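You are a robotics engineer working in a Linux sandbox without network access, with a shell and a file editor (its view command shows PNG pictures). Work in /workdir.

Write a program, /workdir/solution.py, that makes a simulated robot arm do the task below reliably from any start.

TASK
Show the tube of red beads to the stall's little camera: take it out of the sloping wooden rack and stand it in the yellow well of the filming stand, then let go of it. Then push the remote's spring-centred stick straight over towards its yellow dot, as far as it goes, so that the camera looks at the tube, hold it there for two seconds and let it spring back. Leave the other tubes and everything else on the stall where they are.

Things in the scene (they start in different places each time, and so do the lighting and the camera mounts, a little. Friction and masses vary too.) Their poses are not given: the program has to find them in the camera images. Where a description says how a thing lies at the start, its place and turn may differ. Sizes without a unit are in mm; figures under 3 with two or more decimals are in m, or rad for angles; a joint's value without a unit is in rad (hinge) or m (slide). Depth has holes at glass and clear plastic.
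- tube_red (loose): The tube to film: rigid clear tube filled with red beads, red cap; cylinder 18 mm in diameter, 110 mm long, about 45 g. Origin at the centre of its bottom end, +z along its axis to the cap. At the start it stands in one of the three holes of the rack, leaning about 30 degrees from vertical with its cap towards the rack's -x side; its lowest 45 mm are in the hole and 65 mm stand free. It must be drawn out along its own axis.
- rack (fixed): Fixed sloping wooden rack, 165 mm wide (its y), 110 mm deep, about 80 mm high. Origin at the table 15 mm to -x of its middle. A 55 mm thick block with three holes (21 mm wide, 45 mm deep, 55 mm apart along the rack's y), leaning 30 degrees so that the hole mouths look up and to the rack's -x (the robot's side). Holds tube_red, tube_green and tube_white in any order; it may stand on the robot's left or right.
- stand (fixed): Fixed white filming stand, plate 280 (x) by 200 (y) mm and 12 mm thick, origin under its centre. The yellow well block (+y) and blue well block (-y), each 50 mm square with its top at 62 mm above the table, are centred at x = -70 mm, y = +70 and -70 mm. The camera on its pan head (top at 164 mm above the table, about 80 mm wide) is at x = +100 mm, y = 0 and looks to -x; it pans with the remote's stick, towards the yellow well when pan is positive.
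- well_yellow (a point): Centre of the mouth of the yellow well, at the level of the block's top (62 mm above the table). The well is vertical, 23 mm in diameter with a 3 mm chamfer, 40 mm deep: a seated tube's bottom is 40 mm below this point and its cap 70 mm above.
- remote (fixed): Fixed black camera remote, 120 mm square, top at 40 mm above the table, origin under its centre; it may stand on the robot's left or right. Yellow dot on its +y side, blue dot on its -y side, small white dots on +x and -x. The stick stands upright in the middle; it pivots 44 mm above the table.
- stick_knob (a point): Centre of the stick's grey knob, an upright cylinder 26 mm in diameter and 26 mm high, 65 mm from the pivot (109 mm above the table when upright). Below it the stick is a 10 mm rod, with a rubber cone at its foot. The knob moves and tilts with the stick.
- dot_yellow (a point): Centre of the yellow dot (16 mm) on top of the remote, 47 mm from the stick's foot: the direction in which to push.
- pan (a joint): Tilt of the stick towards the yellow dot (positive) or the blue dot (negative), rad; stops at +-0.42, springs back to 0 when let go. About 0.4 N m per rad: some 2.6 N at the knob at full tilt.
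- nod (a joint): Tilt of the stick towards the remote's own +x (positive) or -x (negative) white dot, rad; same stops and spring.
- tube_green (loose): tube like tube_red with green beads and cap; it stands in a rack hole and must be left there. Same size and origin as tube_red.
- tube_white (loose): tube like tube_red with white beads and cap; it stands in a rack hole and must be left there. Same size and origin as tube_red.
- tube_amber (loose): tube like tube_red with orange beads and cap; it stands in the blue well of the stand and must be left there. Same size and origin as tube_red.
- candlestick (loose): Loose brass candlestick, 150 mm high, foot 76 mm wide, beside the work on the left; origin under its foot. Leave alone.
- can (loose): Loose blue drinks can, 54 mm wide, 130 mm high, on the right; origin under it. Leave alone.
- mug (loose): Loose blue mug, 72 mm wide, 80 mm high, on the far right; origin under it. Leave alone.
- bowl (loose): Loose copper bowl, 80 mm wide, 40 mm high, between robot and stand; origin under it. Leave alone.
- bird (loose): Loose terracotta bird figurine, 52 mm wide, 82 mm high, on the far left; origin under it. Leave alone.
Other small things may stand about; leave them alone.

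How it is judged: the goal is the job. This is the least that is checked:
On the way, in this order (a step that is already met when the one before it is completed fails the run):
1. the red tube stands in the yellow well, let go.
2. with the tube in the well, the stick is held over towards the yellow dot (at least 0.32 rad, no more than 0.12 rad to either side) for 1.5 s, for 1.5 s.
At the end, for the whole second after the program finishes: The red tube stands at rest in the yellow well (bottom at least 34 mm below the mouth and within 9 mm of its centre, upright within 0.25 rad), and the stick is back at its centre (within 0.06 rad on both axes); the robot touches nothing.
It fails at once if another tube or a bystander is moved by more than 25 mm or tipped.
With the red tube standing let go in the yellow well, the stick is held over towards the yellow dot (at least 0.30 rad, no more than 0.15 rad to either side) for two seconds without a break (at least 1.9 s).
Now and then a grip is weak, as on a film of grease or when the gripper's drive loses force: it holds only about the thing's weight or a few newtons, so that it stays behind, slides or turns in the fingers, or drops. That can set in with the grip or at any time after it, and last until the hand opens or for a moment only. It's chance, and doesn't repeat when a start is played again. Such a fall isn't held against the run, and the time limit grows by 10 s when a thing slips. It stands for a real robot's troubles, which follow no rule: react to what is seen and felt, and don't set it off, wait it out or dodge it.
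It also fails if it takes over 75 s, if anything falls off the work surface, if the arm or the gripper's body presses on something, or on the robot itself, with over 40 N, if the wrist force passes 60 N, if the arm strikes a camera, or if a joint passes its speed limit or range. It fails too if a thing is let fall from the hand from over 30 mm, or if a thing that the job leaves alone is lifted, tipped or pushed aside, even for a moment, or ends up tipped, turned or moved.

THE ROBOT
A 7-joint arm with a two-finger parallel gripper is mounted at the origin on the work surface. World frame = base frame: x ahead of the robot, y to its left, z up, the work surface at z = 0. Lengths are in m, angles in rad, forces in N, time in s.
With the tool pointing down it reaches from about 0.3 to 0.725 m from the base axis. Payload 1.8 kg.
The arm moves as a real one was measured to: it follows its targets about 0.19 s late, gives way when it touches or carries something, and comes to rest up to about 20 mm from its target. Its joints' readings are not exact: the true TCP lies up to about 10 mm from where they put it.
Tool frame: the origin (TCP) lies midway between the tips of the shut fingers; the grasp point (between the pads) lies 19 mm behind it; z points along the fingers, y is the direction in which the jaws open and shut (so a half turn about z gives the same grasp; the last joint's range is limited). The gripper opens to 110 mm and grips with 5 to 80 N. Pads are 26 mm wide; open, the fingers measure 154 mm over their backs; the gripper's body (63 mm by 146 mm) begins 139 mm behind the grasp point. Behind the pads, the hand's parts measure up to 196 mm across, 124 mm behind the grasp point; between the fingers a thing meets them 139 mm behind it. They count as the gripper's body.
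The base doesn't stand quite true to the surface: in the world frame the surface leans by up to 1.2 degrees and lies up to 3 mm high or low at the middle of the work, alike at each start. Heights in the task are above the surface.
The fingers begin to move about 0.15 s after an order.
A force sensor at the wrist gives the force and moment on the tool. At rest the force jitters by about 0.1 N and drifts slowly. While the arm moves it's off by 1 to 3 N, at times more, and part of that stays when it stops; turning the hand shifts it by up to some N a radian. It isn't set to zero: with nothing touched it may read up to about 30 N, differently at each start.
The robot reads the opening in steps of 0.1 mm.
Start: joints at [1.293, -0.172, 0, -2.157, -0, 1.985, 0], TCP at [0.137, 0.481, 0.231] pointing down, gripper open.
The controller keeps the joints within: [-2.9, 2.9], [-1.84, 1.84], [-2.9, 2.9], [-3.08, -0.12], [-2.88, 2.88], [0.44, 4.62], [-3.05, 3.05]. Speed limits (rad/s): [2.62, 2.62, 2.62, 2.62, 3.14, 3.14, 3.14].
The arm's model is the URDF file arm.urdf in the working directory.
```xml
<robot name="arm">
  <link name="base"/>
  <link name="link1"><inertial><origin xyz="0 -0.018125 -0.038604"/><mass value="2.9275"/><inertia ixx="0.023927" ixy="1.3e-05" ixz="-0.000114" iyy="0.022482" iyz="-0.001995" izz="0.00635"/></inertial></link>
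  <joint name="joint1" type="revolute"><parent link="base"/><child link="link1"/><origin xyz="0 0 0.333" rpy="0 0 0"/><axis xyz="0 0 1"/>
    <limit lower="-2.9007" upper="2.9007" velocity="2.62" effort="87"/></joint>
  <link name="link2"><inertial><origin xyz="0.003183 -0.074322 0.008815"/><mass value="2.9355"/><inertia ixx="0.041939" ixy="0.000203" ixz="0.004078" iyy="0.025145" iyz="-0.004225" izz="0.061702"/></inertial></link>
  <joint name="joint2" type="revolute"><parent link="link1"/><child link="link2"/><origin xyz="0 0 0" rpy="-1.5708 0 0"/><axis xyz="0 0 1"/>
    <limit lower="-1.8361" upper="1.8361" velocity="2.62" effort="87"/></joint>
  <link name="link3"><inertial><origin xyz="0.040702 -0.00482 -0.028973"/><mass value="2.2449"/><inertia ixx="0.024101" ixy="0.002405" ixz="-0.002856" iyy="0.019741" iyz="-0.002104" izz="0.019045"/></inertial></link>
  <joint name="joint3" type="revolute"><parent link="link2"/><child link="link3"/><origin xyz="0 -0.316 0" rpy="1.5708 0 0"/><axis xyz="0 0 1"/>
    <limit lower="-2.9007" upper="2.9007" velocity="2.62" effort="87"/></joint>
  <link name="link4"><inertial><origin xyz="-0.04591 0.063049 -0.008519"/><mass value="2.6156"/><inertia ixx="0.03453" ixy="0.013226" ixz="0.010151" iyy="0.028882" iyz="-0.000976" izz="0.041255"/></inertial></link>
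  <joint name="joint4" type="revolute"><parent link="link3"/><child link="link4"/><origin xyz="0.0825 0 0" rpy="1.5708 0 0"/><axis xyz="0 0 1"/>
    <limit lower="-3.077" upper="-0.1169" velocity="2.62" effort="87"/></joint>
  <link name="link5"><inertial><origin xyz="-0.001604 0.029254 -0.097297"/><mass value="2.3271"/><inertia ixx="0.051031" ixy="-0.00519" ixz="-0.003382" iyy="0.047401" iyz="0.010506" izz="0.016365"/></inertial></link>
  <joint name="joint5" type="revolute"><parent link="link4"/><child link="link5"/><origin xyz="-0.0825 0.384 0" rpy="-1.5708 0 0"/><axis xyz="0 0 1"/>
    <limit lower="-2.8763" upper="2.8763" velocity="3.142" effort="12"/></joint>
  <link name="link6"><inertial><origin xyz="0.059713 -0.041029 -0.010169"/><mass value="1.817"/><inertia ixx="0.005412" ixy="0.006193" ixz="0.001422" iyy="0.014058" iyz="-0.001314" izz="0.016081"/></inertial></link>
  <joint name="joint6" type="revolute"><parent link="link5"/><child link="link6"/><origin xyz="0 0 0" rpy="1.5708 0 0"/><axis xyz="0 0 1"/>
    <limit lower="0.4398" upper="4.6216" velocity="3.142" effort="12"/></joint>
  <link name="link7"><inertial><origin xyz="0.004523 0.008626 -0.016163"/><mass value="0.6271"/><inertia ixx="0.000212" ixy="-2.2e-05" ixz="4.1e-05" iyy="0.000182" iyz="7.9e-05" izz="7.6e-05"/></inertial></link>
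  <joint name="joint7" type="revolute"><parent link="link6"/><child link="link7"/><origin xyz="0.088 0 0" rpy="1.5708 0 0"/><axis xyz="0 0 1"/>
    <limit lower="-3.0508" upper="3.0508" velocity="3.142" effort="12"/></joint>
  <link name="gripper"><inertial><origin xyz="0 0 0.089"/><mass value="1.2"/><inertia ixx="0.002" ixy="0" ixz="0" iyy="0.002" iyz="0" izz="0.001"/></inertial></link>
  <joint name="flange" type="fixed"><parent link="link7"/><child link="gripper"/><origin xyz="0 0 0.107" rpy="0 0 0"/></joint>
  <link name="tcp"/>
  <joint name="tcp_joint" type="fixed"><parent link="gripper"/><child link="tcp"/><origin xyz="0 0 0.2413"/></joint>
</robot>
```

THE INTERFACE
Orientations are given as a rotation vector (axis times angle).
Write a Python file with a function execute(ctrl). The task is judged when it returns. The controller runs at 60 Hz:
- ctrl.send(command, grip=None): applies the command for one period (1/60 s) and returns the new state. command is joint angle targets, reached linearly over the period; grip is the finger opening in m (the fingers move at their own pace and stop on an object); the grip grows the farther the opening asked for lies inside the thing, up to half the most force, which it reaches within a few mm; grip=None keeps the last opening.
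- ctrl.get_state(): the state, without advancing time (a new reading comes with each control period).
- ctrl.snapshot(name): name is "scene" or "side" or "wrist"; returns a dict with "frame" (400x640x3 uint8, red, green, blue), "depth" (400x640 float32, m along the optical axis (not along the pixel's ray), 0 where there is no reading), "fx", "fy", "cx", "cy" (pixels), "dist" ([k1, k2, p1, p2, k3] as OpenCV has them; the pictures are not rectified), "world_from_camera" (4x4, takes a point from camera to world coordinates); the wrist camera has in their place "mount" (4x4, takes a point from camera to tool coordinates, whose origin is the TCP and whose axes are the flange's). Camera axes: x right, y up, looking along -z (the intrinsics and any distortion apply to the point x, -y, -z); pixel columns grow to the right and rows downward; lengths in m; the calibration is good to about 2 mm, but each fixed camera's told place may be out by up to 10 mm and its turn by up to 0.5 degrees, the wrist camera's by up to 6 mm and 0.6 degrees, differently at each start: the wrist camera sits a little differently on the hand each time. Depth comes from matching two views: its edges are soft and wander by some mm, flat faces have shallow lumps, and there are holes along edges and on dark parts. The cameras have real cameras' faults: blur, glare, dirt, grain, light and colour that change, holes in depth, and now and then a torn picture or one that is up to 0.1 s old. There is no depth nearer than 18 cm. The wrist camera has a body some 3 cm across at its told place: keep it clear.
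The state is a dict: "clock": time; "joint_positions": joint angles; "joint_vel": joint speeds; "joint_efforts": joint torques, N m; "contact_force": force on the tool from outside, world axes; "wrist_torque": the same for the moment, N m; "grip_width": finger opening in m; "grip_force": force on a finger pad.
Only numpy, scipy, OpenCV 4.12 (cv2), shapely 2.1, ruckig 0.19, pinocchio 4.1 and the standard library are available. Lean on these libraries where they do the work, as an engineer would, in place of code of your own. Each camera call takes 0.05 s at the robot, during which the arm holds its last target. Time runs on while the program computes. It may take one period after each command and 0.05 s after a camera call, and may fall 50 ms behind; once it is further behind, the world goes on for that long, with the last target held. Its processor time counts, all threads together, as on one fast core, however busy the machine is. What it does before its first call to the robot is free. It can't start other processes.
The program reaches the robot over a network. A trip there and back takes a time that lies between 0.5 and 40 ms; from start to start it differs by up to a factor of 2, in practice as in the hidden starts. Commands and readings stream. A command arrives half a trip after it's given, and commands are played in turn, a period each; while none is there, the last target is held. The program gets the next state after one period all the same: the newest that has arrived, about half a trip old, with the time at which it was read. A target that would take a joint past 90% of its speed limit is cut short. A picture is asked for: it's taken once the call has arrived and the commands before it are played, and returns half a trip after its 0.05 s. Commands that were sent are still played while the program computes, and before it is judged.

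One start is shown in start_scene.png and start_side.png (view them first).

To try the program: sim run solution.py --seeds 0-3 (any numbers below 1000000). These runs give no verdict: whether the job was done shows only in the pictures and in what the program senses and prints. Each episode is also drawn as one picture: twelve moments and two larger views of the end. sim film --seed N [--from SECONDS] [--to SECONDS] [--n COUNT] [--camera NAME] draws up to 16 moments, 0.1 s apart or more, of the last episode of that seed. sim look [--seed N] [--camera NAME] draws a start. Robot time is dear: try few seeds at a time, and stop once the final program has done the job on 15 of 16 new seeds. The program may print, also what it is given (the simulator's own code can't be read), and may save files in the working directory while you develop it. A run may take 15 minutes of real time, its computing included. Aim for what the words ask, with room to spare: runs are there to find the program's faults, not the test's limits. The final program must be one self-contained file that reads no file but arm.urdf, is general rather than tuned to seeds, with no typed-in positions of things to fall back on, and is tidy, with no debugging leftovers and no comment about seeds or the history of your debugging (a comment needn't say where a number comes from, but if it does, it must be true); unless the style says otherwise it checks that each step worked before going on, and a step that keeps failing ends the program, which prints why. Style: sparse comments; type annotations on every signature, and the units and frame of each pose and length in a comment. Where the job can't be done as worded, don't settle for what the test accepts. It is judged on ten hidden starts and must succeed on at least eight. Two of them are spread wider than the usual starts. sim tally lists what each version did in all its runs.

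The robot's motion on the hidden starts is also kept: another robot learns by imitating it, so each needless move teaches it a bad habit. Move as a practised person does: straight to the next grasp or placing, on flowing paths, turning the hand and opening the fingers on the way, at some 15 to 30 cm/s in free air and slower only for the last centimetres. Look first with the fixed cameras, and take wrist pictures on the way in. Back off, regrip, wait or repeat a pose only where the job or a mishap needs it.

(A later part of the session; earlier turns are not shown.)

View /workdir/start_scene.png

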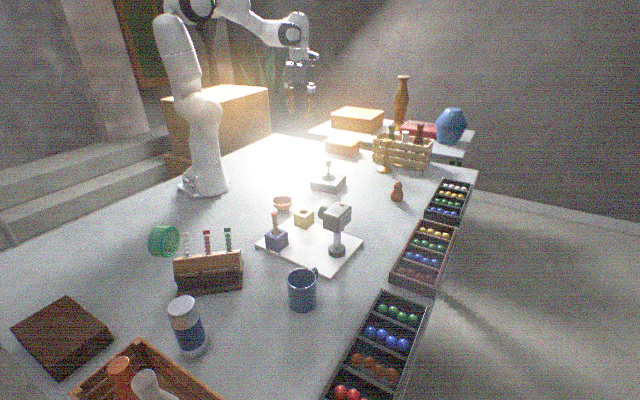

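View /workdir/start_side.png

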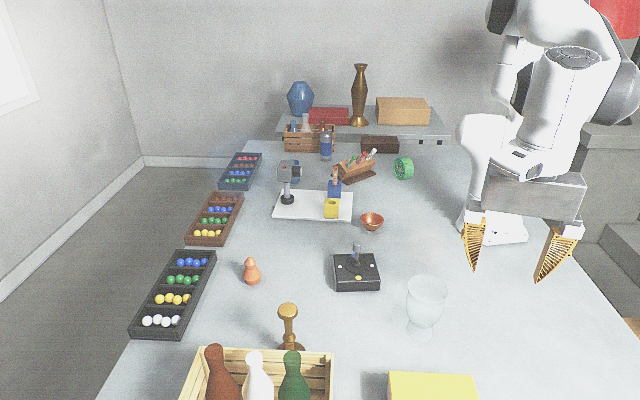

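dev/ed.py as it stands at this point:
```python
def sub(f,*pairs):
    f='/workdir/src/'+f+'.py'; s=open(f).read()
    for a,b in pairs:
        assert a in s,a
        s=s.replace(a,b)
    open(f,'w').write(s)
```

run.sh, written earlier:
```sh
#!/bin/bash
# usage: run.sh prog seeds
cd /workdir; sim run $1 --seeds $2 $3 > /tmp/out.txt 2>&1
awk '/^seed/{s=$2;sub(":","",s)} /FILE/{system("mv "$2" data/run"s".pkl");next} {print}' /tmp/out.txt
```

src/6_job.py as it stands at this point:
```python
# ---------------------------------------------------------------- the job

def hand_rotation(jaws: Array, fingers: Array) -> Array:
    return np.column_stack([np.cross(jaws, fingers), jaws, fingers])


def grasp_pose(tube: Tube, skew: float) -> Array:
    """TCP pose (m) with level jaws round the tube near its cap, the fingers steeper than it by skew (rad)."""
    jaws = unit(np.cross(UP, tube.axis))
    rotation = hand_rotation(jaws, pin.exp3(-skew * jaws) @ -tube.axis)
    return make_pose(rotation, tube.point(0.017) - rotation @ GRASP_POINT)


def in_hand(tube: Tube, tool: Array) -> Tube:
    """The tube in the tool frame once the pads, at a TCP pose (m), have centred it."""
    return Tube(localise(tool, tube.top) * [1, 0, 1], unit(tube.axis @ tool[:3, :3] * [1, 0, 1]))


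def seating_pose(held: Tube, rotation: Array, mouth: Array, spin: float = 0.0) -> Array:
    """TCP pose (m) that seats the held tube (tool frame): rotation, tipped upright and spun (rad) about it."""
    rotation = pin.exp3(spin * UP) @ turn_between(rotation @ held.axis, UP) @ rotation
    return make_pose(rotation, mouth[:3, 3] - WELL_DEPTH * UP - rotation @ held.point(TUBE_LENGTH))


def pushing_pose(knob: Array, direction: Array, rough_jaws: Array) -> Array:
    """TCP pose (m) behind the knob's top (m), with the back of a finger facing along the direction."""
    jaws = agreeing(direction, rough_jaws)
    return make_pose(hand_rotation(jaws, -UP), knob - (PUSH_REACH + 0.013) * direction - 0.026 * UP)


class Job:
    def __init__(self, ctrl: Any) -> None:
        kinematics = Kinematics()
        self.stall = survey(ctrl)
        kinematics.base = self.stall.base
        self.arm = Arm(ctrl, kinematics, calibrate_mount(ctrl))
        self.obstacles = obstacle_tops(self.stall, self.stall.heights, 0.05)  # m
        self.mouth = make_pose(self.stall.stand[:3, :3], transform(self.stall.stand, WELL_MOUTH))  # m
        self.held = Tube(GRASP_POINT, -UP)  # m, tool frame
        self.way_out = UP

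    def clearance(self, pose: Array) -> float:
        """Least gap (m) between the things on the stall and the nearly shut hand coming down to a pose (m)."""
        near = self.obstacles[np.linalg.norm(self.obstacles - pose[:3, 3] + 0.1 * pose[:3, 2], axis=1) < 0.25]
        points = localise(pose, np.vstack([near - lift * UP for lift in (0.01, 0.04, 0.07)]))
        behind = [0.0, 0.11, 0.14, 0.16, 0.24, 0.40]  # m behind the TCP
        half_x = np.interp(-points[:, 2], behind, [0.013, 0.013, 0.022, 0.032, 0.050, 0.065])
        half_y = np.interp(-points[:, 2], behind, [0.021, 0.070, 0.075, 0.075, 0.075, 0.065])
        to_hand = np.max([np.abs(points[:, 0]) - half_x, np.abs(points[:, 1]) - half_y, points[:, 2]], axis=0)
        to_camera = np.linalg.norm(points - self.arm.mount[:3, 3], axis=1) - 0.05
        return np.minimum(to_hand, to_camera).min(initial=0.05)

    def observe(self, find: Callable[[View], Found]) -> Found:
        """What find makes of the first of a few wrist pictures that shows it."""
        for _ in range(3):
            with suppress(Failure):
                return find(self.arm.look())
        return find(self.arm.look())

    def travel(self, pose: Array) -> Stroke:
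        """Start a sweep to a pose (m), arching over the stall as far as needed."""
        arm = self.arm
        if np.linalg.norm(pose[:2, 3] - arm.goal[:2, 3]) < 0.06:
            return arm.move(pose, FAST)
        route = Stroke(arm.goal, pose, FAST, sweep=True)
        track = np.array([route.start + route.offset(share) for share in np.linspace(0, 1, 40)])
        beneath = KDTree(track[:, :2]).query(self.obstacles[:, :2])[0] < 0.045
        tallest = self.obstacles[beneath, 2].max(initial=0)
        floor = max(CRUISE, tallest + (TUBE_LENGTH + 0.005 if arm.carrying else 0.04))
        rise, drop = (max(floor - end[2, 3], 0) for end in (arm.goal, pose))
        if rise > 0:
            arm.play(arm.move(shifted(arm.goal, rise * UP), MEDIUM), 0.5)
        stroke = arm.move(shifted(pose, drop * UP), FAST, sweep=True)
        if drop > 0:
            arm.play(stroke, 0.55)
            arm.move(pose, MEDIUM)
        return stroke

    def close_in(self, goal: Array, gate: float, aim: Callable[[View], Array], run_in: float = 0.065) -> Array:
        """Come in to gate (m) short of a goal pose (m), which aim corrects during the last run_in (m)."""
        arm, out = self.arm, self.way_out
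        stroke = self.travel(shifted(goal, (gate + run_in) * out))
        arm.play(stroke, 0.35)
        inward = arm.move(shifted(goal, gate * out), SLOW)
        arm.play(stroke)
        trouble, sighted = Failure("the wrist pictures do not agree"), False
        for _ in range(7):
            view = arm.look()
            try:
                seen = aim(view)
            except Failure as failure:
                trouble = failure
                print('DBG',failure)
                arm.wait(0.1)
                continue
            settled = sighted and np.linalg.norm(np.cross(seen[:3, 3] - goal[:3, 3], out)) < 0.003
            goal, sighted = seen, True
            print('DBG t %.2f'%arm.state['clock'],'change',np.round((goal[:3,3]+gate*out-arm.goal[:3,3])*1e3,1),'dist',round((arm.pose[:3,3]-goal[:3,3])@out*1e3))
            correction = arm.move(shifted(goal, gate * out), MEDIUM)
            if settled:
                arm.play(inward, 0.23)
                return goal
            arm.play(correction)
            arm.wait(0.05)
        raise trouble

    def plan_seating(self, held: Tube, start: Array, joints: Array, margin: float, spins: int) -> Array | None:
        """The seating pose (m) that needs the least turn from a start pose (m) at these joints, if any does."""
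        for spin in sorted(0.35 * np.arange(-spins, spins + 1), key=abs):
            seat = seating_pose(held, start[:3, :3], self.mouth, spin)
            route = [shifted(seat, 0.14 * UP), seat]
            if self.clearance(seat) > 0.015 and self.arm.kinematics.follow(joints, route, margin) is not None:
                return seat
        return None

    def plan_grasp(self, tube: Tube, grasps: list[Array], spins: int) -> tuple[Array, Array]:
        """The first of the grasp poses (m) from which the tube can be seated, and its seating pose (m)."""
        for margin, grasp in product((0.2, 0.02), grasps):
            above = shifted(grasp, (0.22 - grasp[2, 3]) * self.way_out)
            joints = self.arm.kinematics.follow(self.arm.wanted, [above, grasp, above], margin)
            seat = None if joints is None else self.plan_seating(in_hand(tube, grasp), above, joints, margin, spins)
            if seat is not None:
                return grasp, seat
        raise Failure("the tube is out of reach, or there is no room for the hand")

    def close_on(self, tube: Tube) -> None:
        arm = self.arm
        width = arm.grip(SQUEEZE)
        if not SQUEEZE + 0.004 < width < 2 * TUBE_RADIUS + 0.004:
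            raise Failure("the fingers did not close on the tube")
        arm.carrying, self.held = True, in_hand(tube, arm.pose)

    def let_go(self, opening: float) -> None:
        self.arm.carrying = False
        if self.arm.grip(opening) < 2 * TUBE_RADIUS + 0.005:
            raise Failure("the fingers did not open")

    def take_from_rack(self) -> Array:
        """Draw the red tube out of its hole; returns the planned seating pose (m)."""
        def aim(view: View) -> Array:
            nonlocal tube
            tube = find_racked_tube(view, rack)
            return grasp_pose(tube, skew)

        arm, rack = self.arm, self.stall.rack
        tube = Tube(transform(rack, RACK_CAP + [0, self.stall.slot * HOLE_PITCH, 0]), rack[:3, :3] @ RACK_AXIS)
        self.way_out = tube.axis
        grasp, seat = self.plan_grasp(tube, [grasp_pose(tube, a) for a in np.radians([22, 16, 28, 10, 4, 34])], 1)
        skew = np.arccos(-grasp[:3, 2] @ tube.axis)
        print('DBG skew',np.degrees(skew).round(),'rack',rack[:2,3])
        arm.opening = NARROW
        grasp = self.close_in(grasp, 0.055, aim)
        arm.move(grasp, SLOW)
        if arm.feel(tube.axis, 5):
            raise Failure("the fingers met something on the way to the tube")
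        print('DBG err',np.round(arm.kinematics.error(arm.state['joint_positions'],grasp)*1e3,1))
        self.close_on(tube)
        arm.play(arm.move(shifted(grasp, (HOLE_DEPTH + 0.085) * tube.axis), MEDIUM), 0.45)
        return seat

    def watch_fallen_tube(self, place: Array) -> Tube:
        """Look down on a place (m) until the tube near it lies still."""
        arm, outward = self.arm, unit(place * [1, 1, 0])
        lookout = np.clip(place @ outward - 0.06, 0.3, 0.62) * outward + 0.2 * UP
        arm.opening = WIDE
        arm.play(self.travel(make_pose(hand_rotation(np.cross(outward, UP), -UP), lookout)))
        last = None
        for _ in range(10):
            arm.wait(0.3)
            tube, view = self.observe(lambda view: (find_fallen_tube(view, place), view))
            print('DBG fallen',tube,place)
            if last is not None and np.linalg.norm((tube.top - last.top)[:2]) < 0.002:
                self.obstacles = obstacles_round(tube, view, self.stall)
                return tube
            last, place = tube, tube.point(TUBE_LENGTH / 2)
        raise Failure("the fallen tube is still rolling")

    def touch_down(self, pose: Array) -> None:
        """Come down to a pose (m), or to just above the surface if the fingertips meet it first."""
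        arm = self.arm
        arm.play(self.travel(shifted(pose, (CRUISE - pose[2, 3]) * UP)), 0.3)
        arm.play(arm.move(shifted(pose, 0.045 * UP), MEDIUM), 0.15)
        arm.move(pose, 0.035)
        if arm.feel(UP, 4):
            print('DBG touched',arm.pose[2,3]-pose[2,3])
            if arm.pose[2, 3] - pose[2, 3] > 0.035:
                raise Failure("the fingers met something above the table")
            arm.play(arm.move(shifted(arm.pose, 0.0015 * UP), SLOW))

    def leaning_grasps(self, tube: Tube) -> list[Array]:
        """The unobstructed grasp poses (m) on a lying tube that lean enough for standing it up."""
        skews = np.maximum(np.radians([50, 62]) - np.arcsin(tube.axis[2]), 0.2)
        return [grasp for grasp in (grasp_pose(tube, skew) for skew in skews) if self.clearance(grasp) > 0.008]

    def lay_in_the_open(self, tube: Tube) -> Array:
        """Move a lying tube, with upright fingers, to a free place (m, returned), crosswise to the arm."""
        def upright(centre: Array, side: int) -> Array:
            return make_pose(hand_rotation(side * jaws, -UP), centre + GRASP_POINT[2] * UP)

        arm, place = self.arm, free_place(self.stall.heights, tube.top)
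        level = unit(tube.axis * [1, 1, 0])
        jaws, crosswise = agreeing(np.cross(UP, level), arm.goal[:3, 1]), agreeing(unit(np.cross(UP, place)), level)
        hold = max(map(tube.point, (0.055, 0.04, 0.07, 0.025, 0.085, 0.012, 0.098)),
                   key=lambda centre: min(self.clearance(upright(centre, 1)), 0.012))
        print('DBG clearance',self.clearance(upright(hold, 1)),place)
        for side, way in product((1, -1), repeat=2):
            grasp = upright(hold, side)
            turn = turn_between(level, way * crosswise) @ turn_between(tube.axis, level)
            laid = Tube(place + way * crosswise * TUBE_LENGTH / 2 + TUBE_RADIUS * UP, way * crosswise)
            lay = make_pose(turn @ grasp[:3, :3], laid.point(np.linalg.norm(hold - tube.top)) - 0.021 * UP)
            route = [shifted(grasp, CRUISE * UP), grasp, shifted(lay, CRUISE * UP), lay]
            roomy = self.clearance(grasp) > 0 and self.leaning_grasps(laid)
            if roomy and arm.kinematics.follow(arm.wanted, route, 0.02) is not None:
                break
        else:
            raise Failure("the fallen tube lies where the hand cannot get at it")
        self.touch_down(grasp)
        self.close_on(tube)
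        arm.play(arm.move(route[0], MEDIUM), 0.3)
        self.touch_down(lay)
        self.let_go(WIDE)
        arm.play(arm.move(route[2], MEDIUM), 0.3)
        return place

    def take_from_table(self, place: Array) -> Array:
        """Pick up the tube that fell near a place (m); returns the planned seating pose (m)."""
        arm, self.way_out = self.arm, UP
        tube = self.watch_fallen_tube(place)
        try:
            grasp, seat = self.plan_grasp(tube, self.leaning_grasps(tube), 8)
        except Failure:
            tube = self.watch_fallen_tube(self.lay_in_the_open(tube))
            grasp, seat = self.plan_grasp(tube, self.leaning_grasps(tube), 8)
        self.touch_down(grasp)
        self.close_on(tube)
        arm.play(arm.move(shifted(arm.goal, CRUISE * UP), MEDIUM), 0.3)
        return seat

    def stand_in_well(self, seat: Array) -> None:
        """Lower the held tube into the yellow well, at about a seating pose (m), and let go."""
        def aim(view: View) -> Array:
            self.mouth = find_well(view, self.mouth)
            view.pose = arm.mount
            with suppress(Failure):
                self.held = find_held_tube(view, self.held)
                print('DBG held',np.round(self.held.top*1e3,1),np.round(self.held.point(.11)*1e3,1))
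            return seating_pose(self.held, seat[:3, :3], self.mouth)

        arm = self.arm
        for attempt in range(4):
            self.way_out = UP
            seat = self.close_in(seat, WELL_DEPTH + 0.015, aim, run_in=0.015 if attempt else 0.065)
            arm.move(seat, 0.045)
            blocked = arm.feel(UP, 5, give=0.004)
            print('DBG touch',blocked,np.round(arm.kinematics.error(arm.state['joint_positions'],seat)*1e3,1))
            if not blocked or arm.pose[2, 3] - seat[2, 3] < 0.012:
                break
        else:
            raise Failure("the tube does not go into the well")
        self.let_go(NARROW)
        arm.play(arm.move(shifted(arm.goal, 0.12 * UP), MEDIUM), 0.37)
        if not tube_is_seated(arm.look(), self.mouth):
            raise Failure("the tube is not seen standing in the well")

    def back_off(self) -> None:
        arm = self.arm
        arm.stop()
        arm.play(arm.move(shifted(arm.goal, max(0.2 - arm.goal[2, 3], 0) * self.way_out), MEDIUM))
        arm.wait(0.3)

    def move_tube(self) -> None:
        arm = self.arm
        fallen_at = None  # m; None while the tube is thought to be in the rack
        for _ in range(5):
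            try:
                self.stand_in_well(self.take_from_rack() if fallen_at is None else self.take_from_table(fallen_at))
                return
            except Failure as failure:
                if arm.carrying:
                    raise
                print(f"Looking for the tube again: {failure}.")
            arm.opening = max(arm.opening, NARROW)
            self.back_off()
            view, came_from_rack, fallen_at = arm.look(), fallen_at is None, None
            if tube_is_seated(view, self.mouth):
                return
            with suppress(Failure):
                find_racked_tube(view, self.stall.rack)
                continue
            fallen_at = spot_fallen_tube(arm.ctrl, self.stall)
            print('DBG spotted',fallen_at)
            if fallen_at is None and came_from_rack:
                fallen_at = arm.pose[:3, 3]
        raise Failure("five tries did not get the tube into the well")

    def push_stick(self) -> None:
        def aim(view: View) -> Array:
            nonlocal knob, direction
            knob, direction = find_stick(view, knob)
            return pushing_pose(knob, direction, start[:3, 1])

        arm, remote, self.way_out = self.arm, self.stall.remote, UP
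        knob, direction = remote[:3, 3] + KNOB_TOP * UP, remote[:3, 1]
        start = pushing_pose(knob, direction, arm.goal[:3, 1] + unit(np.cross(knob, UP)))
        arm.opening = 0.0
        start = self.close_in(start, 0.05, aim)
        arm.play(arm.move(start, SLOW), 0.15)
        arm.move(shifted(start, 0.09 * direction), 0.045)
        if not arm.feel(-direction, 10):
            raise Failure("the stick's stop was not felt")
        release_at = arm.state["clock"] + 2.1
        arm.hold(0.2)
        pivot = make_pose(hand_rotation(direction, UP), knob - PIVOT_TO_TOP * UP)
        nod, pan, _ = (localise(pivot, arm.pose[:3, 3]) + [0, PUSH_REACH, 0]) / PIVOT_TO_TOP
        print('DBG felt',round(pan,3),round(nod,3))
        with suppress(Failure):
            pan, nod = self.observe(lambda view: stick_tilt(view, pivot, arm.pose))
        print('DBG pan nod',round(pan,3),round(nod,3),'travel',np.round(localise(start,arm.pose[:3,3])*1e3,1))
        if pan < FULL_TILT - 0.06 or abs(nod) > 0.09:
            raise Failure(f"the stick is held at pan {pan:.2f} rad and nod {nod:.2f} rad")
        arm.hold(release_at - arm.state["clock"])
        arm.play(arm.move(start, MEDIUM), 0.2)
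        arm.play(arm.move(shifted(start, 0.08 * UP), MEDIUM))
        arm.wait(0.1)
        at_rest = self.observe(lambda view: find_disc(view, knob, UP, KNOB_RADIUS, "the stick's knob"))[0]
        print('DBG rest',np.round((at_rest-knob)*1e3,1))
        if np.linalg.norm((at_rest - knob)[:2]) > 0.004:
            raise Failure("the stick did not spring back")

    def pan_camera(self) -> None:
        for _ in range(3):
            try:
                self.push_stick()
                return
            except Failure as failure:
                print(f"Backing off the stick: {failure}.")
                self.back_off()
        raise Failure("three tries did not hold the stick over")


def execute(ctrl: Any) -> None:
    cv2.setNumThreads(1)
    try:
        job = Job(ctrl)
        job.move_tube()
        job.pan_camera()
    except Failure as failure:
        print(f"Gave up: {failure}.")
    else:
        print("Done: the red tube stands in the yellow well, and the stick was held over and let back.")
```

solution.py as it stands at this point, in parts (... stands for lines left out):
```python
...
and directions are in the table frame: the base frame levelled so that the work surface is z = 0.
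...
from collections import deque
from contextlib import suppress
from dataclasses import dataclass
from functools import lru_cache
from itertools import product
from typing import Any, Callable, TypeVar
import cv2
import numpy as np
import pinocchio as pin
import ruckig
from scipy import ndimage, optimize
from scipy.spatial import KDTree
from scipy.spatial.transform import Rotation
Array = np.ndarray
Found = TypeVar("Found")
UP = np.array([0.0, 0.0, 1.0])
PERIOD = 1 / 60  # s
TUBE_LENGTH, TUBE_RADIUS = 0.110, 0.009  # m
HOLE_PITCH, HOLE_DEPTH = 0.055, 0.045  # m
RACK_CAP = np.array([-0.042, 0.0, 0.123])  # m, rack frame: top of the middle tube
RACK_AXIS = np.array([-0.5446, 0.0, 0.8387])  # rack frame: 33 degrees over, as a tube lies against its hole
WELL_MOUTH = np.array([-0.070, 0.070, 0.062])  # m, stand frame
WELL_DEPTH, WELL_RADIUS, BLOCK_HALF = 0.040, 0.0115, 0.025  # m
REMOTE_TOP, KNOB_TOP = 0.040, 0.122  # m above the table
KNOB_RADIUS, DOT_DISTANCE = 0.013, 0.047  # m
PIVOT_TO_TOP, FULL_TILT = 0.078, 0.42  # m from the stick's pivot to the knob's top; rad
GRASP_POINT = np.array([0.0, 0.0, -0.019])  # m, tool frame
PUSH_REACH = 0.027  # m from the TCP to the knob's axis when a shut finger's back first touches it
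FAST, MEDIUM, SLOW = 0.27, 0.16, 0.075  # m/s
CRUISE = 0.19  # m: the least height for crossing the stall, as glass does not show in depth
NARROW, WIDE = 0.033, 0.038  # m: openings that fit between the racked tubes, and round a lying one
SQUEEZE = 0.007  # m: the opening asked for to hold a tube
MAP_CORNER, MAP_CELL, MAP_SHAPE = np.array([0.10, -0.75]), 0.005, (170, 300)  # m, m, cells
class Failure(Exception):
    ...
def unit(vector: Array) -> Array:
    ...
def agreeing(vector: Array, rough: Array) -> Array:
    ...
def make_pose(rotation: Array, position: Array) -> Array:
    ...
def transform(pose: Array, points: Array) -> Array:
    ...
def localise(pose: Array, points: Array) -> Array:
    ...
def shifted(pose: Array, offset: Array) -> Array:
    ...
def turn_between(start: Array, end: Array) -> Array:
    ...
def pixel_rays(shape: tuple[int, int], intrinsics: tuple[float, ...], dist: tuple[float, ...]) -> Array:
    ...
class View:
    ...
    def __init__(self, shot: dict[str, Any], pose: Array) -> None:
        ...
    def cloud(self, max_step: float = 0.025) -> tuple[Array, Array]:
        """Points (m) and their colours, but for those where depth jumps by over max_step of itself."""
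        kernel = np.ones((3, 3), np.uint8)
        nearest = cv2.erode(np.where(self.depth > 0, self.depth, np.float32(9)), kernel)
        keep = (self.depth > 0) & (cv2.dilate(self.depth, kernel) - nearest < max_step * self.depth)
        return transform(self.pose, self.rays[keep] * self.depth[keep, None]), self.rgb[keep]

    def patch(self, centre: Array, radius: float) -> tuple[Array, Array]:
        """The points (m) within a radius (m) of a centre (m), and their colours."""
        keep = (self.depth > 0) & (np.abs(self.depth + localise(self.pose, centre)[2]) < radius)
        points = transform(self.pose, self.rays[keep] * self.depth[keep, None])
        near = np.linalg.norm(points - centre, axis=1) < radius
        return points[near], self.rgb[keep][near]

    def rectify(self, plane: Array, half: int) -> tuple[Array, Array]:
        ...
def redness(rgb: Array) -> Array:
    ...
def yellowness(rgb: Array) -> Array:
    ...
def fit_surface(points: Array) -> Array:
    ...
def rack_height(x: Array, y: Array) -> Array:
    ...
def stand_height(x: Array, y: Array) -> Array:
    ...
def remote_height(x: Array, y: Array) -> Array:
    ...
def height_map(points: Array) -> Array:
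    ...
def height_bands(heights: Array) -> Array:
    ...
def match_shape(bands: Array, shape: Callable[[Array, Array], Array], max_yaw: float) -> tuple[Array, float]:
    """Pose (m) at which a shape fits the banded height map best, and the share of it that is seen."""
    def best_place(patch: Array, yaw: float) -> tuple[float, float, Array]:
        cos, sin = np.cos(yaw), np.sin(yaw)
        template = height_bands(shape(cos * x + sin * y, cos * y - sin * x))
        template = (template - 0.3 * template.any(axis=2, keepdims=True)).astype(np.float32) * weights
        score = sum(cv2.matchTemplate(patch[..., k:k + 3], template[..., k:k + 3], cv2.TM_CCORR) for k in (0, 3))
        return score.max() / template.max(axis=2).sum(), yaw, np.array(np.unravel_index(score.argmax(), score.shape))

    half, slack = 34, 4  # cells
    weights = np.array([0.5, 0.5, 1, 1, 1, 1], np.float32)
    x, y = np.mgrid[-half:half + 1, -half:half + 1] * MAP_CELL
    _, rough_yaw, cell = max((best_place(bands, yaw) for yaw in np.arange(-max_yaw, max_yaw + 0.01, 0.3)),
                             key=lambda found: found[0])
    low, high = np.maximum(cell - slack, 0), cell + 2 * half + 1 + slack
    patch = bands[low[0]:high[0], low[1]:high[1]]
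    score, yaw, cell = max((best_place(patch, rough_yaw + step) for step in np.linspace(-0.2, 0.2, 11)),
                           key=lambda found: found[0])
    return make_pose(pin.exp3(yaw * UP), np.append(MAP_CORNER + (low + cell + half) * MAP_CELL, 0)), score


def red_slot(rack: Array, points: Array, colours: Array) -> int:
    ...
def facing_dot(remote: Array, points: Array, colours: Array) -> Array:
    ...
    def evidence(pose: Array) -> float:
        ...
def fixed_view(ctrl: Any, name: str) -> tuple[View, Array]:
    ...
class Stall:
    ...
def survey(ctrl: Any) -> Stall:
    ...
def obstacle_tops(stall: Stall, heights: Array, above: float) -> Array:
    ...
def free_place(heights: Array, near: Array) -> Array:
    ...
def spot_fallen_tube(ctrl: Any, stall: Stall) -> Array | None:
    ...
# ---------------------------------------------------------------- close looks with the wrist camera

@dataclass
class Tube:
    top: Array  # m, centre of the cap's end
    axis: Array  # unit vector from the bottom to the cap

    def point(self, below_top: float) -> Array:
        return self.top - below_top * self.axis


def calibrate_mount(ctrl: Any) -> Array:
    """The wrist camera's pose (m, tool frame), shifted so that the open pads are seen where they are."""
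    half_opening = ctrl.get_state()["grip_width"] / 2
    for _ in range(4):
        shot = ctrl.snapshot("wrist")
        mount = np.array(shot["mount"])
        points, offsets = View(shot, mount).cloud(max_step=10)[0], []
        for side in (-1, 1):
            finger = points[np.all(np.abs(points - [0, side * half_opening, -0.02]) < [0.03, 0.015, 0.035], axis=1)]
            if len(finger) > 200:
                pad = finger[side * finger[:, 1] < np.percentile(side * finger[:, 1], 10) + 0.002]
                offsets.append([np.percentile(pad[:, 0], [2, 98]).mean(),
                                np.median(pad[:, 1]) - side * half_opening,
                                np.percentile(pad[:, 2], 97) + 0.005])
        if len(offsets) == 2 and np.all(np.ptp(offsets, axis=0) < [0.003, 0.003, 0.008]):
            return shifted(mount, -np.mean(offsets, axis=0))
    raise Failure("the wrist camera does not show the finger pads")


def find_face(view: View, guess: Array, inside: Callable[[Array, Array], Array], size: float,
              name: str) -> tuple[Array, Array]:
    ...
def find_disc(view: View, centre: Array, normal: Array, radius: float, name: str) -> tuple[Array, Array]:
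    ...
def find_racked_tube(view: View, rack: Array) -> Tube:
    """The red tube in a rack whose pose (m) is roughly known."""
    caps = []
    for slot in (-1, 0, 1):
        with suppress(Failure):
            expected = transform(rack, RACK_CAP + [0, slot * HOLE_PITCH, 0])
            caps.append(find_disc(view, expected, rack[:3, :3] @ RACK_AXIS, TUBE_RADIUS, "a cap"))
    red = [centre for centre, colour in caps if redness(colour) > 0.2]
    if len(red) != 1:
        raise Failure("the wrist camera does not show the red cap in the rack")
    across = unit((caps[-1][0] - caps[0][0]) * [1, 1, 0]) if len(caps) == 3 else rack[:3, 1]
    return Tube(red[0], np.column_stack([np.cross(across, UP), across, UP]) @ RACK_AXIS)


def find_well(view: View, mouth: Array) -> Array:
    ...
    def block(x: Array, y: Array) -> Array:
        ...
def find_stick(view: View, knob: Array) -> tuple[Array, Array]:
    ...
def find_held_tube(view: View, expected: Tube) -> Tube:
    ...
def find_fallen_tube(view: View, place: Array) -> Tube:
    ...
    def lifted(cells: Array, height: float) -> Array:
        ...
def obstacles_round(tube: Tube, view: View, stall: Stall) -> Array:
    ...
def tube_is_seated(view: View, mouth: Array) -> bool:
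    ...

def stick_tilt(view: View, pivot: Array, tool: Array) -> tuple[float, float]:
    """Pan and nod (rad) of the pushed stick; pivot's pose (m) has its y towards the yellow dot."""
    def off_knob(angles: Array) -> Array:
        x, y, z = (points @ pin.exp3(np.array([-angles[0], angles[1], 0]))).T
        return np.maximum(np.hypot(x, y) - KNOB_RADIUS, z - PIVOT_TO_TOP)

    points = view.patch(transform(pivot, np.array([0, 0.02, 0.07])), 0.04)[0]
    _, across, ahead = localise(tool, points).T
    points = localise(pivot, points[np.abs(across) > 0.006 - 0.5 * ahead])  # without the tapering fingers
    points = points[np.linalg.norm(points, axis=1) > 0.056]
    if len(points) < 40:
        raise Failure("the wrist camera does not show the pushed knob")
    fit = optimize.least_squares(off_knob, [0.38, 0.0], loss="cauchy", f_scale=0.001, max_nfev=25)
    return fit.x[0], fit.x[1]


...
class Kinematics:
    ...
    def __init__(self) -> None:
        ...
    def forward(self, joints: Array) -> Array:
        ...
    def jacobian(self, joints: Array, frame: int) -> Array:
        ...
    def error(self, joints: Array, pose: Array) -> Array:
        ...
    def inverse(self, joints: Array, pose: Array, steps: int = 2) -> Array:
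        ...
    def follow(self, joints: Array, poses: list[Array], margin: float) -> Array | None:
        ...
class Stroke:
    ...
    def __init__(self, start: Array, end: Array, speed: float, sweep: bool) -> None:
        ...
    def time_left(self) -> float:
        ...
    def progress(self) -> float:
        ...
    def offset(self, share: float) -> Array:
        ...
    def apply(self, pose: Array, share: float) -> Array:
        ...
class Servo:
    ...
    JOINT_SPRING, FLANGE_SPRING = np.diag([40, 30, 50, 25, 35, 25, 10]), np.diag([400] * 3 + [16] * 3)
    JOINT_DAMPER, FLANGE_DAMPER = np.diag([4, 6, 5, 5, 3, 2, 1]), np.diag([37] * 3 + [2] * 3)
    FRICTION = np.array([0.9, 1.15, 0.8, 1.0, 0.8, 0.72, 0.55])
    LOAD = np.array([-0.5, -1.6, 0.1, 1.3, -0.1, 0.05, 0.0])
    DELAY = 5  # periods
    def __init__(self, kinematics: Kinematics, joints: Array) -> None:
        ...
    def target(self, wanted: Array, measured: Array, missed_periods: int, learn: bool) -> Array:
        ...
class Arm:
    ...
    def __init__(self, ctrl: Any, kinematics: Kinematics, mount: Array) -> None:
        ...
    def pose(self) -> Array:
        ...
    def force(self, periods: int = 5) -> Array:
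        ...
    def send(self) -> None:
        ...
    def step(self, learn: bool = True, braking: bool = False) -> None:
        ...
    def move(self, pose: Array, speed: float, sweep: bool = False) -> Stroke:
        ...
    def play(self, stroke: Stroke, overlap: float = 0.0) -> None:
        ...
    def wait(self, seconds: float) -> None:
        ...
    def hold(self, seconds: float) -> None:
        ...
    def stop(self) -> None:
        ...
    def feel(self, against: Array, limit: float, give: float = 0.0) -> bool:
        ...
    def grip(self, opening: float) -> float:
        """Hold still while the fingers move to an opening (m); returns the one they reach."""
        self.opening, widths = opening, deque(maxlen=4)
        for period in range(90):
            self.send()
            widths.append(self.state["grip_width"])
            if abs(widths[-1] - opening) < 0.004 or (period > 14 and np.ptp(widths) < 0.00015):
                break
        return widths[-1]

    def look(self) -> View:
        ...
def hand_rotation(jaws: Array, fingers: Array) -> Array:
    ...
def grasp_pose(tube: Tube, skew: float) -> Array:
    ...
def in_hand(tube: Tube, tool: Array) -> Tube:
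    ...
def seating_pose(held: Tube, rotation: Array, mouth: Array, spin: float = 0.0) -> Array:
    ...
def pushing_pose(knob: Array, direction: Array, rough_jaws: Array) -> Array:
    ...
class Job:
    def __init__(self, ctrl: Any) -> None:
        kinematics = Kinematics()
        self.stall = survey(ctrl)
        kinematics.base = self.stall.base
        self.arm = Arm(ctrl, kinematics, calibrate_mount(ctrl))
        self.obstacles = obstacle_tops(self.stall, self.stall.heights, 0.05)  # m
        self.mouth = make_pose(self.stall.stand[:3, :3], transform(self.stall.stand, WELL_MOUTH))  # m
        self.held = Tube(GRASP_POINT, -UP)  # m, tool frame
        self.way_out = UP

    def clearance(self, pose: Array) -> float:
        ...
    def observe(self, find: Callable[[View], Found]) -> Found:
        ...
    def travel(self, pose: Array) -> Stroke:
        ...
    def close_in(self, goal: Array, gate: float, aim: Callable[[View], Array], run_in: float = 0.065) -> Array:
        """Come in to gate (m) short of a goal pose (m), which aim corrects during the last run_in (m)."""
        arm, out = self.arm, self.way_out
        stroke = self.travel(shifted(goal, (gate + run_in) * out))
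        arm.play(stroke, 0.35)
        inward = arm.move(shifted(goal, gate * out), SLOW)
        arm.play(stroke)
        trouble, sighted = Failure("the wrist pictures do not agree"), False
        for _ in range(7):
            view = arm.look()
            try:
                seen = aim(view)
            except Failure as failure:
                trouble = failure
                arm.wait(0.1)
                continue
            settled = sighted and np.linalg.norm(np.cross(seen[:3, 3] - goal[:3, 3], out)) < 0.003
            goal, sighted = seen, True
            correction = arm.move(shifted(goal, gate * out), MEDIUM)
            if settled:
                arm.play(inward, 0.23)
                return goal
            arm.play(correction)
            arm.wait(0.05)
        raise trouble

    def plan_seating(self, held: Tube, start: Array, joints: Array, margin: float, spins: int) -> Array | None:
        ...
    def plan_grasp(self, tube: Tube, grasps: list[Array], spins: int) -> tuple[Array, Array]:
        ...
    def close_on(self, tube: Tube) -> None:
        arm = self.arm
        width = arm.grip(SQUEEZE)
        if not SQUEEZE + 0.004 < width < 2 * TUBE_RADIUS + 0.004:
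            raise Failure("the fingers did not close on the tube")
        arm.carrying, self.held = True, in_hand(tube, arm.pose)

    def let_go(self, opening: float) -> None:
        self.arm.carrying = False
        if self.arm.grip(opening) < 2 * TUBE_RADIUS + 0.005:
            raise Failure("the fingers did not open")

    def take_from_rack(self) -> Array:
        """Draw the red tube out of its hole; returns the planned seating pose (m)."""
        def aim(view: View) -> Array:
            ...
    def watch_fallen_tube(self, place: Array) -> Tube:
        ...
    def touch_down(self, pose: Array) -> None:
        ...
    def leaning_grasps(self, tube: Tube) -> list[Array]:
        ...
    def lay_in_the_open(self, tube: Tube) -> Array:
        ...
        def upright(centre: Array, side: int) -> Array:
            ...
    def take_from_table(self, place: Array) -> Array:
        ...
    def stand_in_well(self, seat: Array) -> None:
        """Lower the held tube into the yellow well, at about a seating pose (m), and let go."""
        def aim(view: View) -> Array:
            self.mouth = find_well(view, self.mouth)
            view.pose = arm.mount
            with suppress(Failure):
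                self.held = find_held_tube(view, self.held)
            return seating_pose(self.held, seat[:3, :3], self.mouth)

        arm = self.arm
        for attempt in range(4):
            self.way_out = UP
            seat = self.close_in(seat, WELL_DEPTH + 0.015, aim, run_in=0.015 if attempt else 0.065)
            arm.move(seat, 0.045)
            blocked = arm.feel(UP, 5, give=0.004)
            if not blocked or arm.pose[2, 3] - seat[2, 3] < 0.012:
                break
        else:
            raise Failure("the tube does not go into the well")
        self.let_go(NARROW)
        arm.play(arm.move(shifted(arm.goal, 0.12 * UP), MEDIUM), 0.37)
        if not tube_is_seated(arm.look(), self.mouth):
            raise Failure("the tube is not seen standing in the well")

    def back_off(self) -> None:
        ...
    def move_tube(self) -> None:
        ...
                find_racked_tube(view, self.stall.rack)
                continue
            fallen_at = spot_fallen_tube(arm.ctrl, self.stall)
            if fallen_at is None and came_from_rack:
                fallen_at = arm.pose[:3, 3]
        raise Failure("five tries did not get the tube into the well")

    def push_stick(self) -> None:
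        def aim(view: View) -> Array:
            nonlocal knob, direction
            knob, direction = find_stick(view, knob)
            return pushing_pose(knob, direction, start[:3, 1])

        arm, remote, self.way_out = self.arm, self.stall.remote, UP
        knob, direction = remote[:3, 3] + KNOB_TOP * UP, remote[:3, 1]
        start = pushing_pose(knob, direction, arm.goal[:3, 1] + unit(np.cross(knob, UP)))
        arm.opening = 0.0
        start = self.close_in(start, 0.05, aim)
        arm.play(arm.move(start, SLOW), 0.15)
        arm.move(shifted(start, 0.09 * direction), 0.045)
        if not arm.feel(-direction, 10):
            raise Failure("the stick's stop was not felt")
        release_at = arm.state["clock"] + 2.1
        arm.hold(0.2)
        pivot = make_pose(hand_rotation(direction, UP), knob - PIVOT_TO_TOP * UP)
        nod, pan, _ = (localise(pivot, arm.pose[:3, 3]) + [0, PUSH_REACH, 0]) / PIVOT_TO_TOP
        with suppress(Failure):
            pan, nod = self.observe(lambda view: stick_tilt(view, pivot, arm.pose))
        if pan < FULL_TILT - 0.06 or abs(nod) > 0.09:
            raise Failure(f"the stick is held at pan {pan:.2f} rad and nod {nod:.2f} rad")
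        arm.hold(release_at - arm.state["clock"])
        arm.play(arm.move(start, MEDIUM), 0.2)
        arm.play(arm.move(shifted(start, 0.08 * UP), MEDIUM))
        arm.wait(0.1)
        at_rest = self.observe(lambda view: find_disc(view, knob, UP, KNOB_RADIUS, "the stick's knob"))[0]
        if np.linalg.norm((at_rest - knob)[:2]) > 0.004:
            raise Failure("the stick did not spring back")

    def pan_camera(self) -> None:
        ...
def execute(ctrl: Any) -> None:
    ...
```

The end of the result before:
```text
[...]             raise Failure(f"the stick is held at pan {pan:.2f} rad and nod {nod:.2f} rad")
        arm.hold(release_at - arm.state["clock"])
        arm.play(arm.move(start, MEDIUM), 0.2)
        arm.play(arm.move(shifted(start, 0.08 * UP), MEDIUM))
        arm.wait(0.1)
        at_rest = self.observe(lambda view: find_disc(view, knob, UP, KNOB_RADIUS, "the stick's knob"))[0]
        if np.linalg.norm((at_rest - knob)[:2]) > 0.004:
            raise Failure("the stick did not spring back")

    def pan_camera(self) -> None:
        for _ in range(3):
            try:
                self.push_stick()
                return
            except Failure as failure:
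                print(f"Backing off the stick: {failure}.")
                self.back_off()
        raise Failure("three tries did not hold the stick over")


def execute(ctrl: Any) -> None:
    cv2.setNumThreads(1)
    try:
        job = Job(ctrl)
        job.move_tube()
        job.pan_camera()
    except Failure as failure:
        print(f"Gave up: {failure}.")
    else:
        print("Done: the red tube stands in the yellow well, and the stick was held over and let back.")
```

```bash
cd /workdir/dev; python3 - <<'E'
from ed import sub
s=open('/workdir/src/6_job.py').read()
i=s.index('        arm.move(shifted(start, 0.09 * direction)');j=s.index('        arm.wait(0.1)\n        at_rest')
s=s[:i]+'''        try:
            self.hold_over(make_pose(hand_rotation(direction, UP), knob - PIVOT_TO_TOP * UP))
        finally:
            arm.play(arm.move(start, MEDIUM), 0.2)
            arm.play(arm.move(shifted(start, 0.08 * UP), MEDIUM))
'''+s[j:]
s=s.replace('''    def push_stick''','''    def hold_over(self, pivot: Array) -> None:
        """Push the stick to its stop along the y of its pivot's pose (m), and keep it there for two seconds."""
        arm, direction = self.arm, pivot[:3, 1]
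        arm.move(shifted(arm.goal, 0.09 * direction), 0.045)
        if not arm.feel(-direction, 10):
            raise Failure("the stick's stop was not felt")
        release_at = arm.state["clock"] + 2.1
        arm.hold(0.2)
        # The hand's travel stands in for the tilt if no picture shows the knob.
        nod, pan, _ = (localise(pivot, arm.pose[:3, 3]) + [0, PUSH_REACH, 0]) / PIVOT_TO_TOP
        with suppress(Failure):
            pan, nod = self.observe(lambda view: stick_tilt(view, pivot, arm.pose))
        print(f"The stick is at pan {pan:.2f} rad, nod {nod:.2f} rad.")
        if pan < FULL_TILT - 0.05 or abs(nod) > 0.09:
            raise Failure("the stick is not straight over at its stop")
        arm.hold(release_at - arm.state["clock"])

    def push_stick''')
open('/workdir/src/6_job.py','w').write(s)
sub('6_job',("        self.way_out = UP\n\n    def clearance","        self.way_out = UP  # direction in which the hand can withdraw\n\n    def clearance"),
('''    def let_go(self, opening: float) -> None:
''','''    def let_go(self, opening: float) -> None:
        """Release the tube, parting the fingers to an opening (m)."""
'''))
sub('5_arm',('''        self.opening, widths = opening, deque(maxlen=4)
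        for period in range(90):''','''        self.opening, widths = opening, [self.state["grip_width"]]
        for _ in range(90):'''),
('''            if abs(widths[-1] - opening) < 0.004 or (period > 14 and np.ptp(widths) < 0.00015):''','''            stalled = np.ptp(widths) > 0.003 and np.ptp(widths[-4:]) < 0.00015
            if stalled or abs(widths[-1] - opening) < 0.004:'''))
sub('4_wrist',('''    raise Failure("the wrist camera does not show the finger pads")''','''    print("The wrist camera does not show the finger pads; going by its told place.")
    return mount'''),
('''    red = [centre for centre, colour in caps if redness(colour) > 0.2]
    if len(red) != 1:
''','''    reds = [redness(colour) for _, colour in caps]
    if max(reds, default=0) < 0.15:
'''),("Tube(red[0],","Tube(caps[np.argmax(reds)][0],"),("0.07])), 0.04)[0]","0.07])), 0.04)"),
('''    def point(self, below_top: float) -> Array:
''','''    def point(self, below_top: float) -> Array:
        """The point (m) on the axis that lies below_top (m) from the cap's end."""
'''))
sub('2_cam',('''radius: float) -> tuple[Array, Array]:
        """The points (m) within a radius (m) of a centre (m), and their colours."""''','''radius: float) -> Array:
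        """The points (m) within a radius (m) of a centre (m)."""'''),('''        near = np.linalg.norm(points - centre, axis=1) < radius
        return points[near], self.rgb[keep][near]''','''        return points[np.linalg.norm(points - centre, axis=1) < radius]'''))
sub('3_survey',("and the share of it that is seen","and its score (1 at most)"))
E
cd ..; cat src/*.py | grep -v "print('DBG" > solution.py; cat src/*.py dev/rec.py > dev/p.py;  (cat dev/p.py; echo "T_A,T_B,W_F=1.8,2.1,0.020"; cat dev/inj.py) > dev/q.py; dev/run.sh dev/q.py 13; (cat dev/p.py; echo "T_A,T_B,W_F=0.9,1.2,0.020"; cat dev/inj.py) > dev/q.py; dev/run.sh dev/q.py 14-15
```

```text
seed 13: ran (17.67 s, 0.58 s of it while the program computed)
  peaks (forces smoothed over 0.04 s; joint_speed as a share of its limit): {'wrist_N': 2.76, 'joint_speed': 0.49}
  printed:
    DBG skew 22.0 rack [ 0.5  -0.38]
    DBG t 4.92 change [ 1.8 -1.7  3.8] dist 104
    DBG t 5.36 change [-0.4  0.3 -0.9] dist 78
    DBG err [-1.   0.1  1.   1.7 -1.2 -1.7]
    Looking for the tube again: the tube slipped out of the fingers.
    DBG spotted [ 0.66102757 -0.07817483  0.00949237]
    Looking for the tube again: the wrist camera does not show the fallen tube's cap.
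    DBG spotted [ 0.82395542 -0.07576224  0.00597617]
    Looking for the tube again: the wrist camera does not show the fallen tube.
    DBG spotted [ 0.82369681 -0.07520114  0.00584884]
    Looking for the tube again: the wrist camera does not show the fallen tube.
    DBG spotted [ 0.82399756 -0.07571747  0.00595283]
    Looking for the tube again: the wrist camera does not show the fallen tube.
    DBG spotted [ 0.82384151 -0.07514774  0.00587565]
    Gave up: five tries did not get the tube into the well.
seed 13 drawn, picture: /workdir/pics/film_34_13.png
1 run
seed 14: ran (52.97 s, 0.72 s of it while the program computed)
  peaks (forces smoothed over 0.04 s; joint_speed as a share of its limit): {'wrist_N': 13.34, 'joint_speed': 0.44}
  printed:
    DBG skew 22.0 rack [ 0.585 -0.395]
    DBG t 5.47 change [ -4.5 -12.    6.2] dist 95
    DBG t 6.06 change [ 1.2 -0.9 -0.3] dist 68
    DBG err [-0.4  0.   1.   0.9 -0.7 -0.2]
    Looking for the tube again: the tube slipped out of the fingers.
    DBG spotted [ 0.3420756  -0.51476496 -0.00290015]
    DBG fallen Tube(top=array([ 0.37605136, -0.46933354,  0.01569287]), axis=array([0.8738202 , 0.48624917, 0.        ])) [ 0.3420756  -0.51476496 -0.00290015]
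    DBG fallen Tube(top=array([ 0.37637307, -0.46912231,  0.01560882]), axis=array([0.87365991, 0.48653711, 0.        ])) [ 0.32799125 -0.49607724  0.01569287]
    DBG clearance 0.05 [ 0.395 -0.36   0.   ]
    DBG touched 0.009772427293677229
    DBG touched 0.018364604842597467
    DBG fallen Tube(top=array([ 0.43419682, -0.3240656 ,  0.0153179 ]), axis=array([0.67760306, 0.73542783, 0.        ])) [ 0.395 -0.36   0.   ]
    DBG fallen Tube(top=array([ 0.43426466, -0.32357178,  0.01522041]), axis=array([0.67339243, 0.73928521, 0.        ])) [ 0.39692865 -0.36451413  0.0153179 ]
    DBG touched 0.011553734201786901
    DBG held [-30.    0.  -27.4] [54.4  0.  43. ]
    DBG t 36.04 change [-11.2 -16.5  -8.9] dist 110
    DBG held [-30.1   0.  -27.5] [54.2  0.  43.2]
    DBG t 36.69 change [-0.7  0.1 -0.9] dist 61
    DBG touch True [ -8.8  -2.  -43.4 -21.5  32.4   4.6]
    DBG held [-30.2   0.  -27.5] [54.2  0.  43.1]
    DBG t 38.33 change [0.3 0.  0.5] dist 49
    DBG held [-30.1   0.  -27.4] [54.3  0.  43.1]
    DBG t 38.62 change [0.4 0.2 0.2] dist 51
    DBG touch False [-2.2 -0.8 -3.1 -4.1  6.  -0.4]
    DBG t 44.74 change [ 2.4 -5.8  5. ] dist 95
    DBG t 45.44 change [-0.1 -0.6 -0.6] dist 54
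    The stick is at pan 0.44 rad, nod -0.01 rad.
    DBG rest [0.5 0.  0.4]
    Done: the red tube stands in the yellow well, and the stick was held over and let back.
seed 15: ran (35.04 s, 0.72 s of it while the program computed)
  peaks (forces smoothed over 0.04 s; joint_speed as a share of its limit): {'wrist_N': 14.43, 'joint_speed': 0.5}
  printed:
    DBG skew 22.0 rack [0.47 0.27]
    DBG t 3.02 change [3.5 0.4 4.8] dist 103
    DBG t 3.67 change [ 0.2 -0.5  0.2] dist 63
    DBG err [-1.3  0.2  1.4  1.2  0.9 -1. ]
    Looking for the tube again: the tube slipped out of the fingers.
    DBG spotted [0.30400388 0.35801911 0.00074503]
    DBG fallen Tube(top=array([0.22643165, 0.38487835, 0.01145843]), axis=array([-0.95928393,  0.28244351,  0.        ])) [0.30400388 0.35801911 0.00074503]
    DBG fallen Tube(top=array([0.22887294, 0.3840474 , 0.0113327 ]), axis=array([-0.95920019,  0.28272778,  0.        ])) [0.27919226 0.36934396 0.01145843]
    DBG fallen Tube(top=array([0.22594912, 0.38495872, 0.01126677]), axis=array([-0.95894757,  0.28358342,  0.        ])) [0.28162895 0.36849737 0.0113327 ]
    DBG fallen Tube(top=array([0.22647414, 0.38468832, 0.0111923 ]), axis=array([-0.95960212,  0.28136056,  0.        ])) [0.27869124 0.36936163 0.01126677]
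    DBG touched 0.010931365688292723
    DBG held [-31.8   0.  -30.1] [50.8  0.  42.6]
    DBG t 19.47 change [ 11.  -19.2 -12.2] dist 115
    DBG held [-31.7   0.  -30.1] [51.   0.  42.5]
    DBG t 20.14 change [ 1.5 -0.4 -1.2] dist 60
    DBG touch True [ -1.8   1.  -43.3  -2.2   2.2   1.8]
    DBG held [-31.5   0.  -29.9] [51.3  0.  42.6]
    DBG t 21.54 change [0.4 0.2 1. ] dist 52
    DBG held [-31.7   0.  -30. ] [51.1  0.  42.4]
    DBG t 21.86 change [-0.5 -0.  -0.3] dist 52
    DBG touch True [ 0.1 -0.5 -3.1 -2.8 -0.8  0.4]
    DBG t 26.81 change [ 1.5 -9.2  6. ] dist 93
    DBG t 27.34 change [-1.1  0.6 -0.4] dist 66
    The stick is at pan 0.44 rad, nod -0.03 rad.
    DBG rest [-0.8 -0.6  0.4]
    Done: the red tube stands in the yellow well, and the stick was held over and let back.
seed 14 drawn, picture: /workdir/pics/film_36_14.png
seed 15 drawn, picture: /workdir/pics/film_36_15.png
2 run
```

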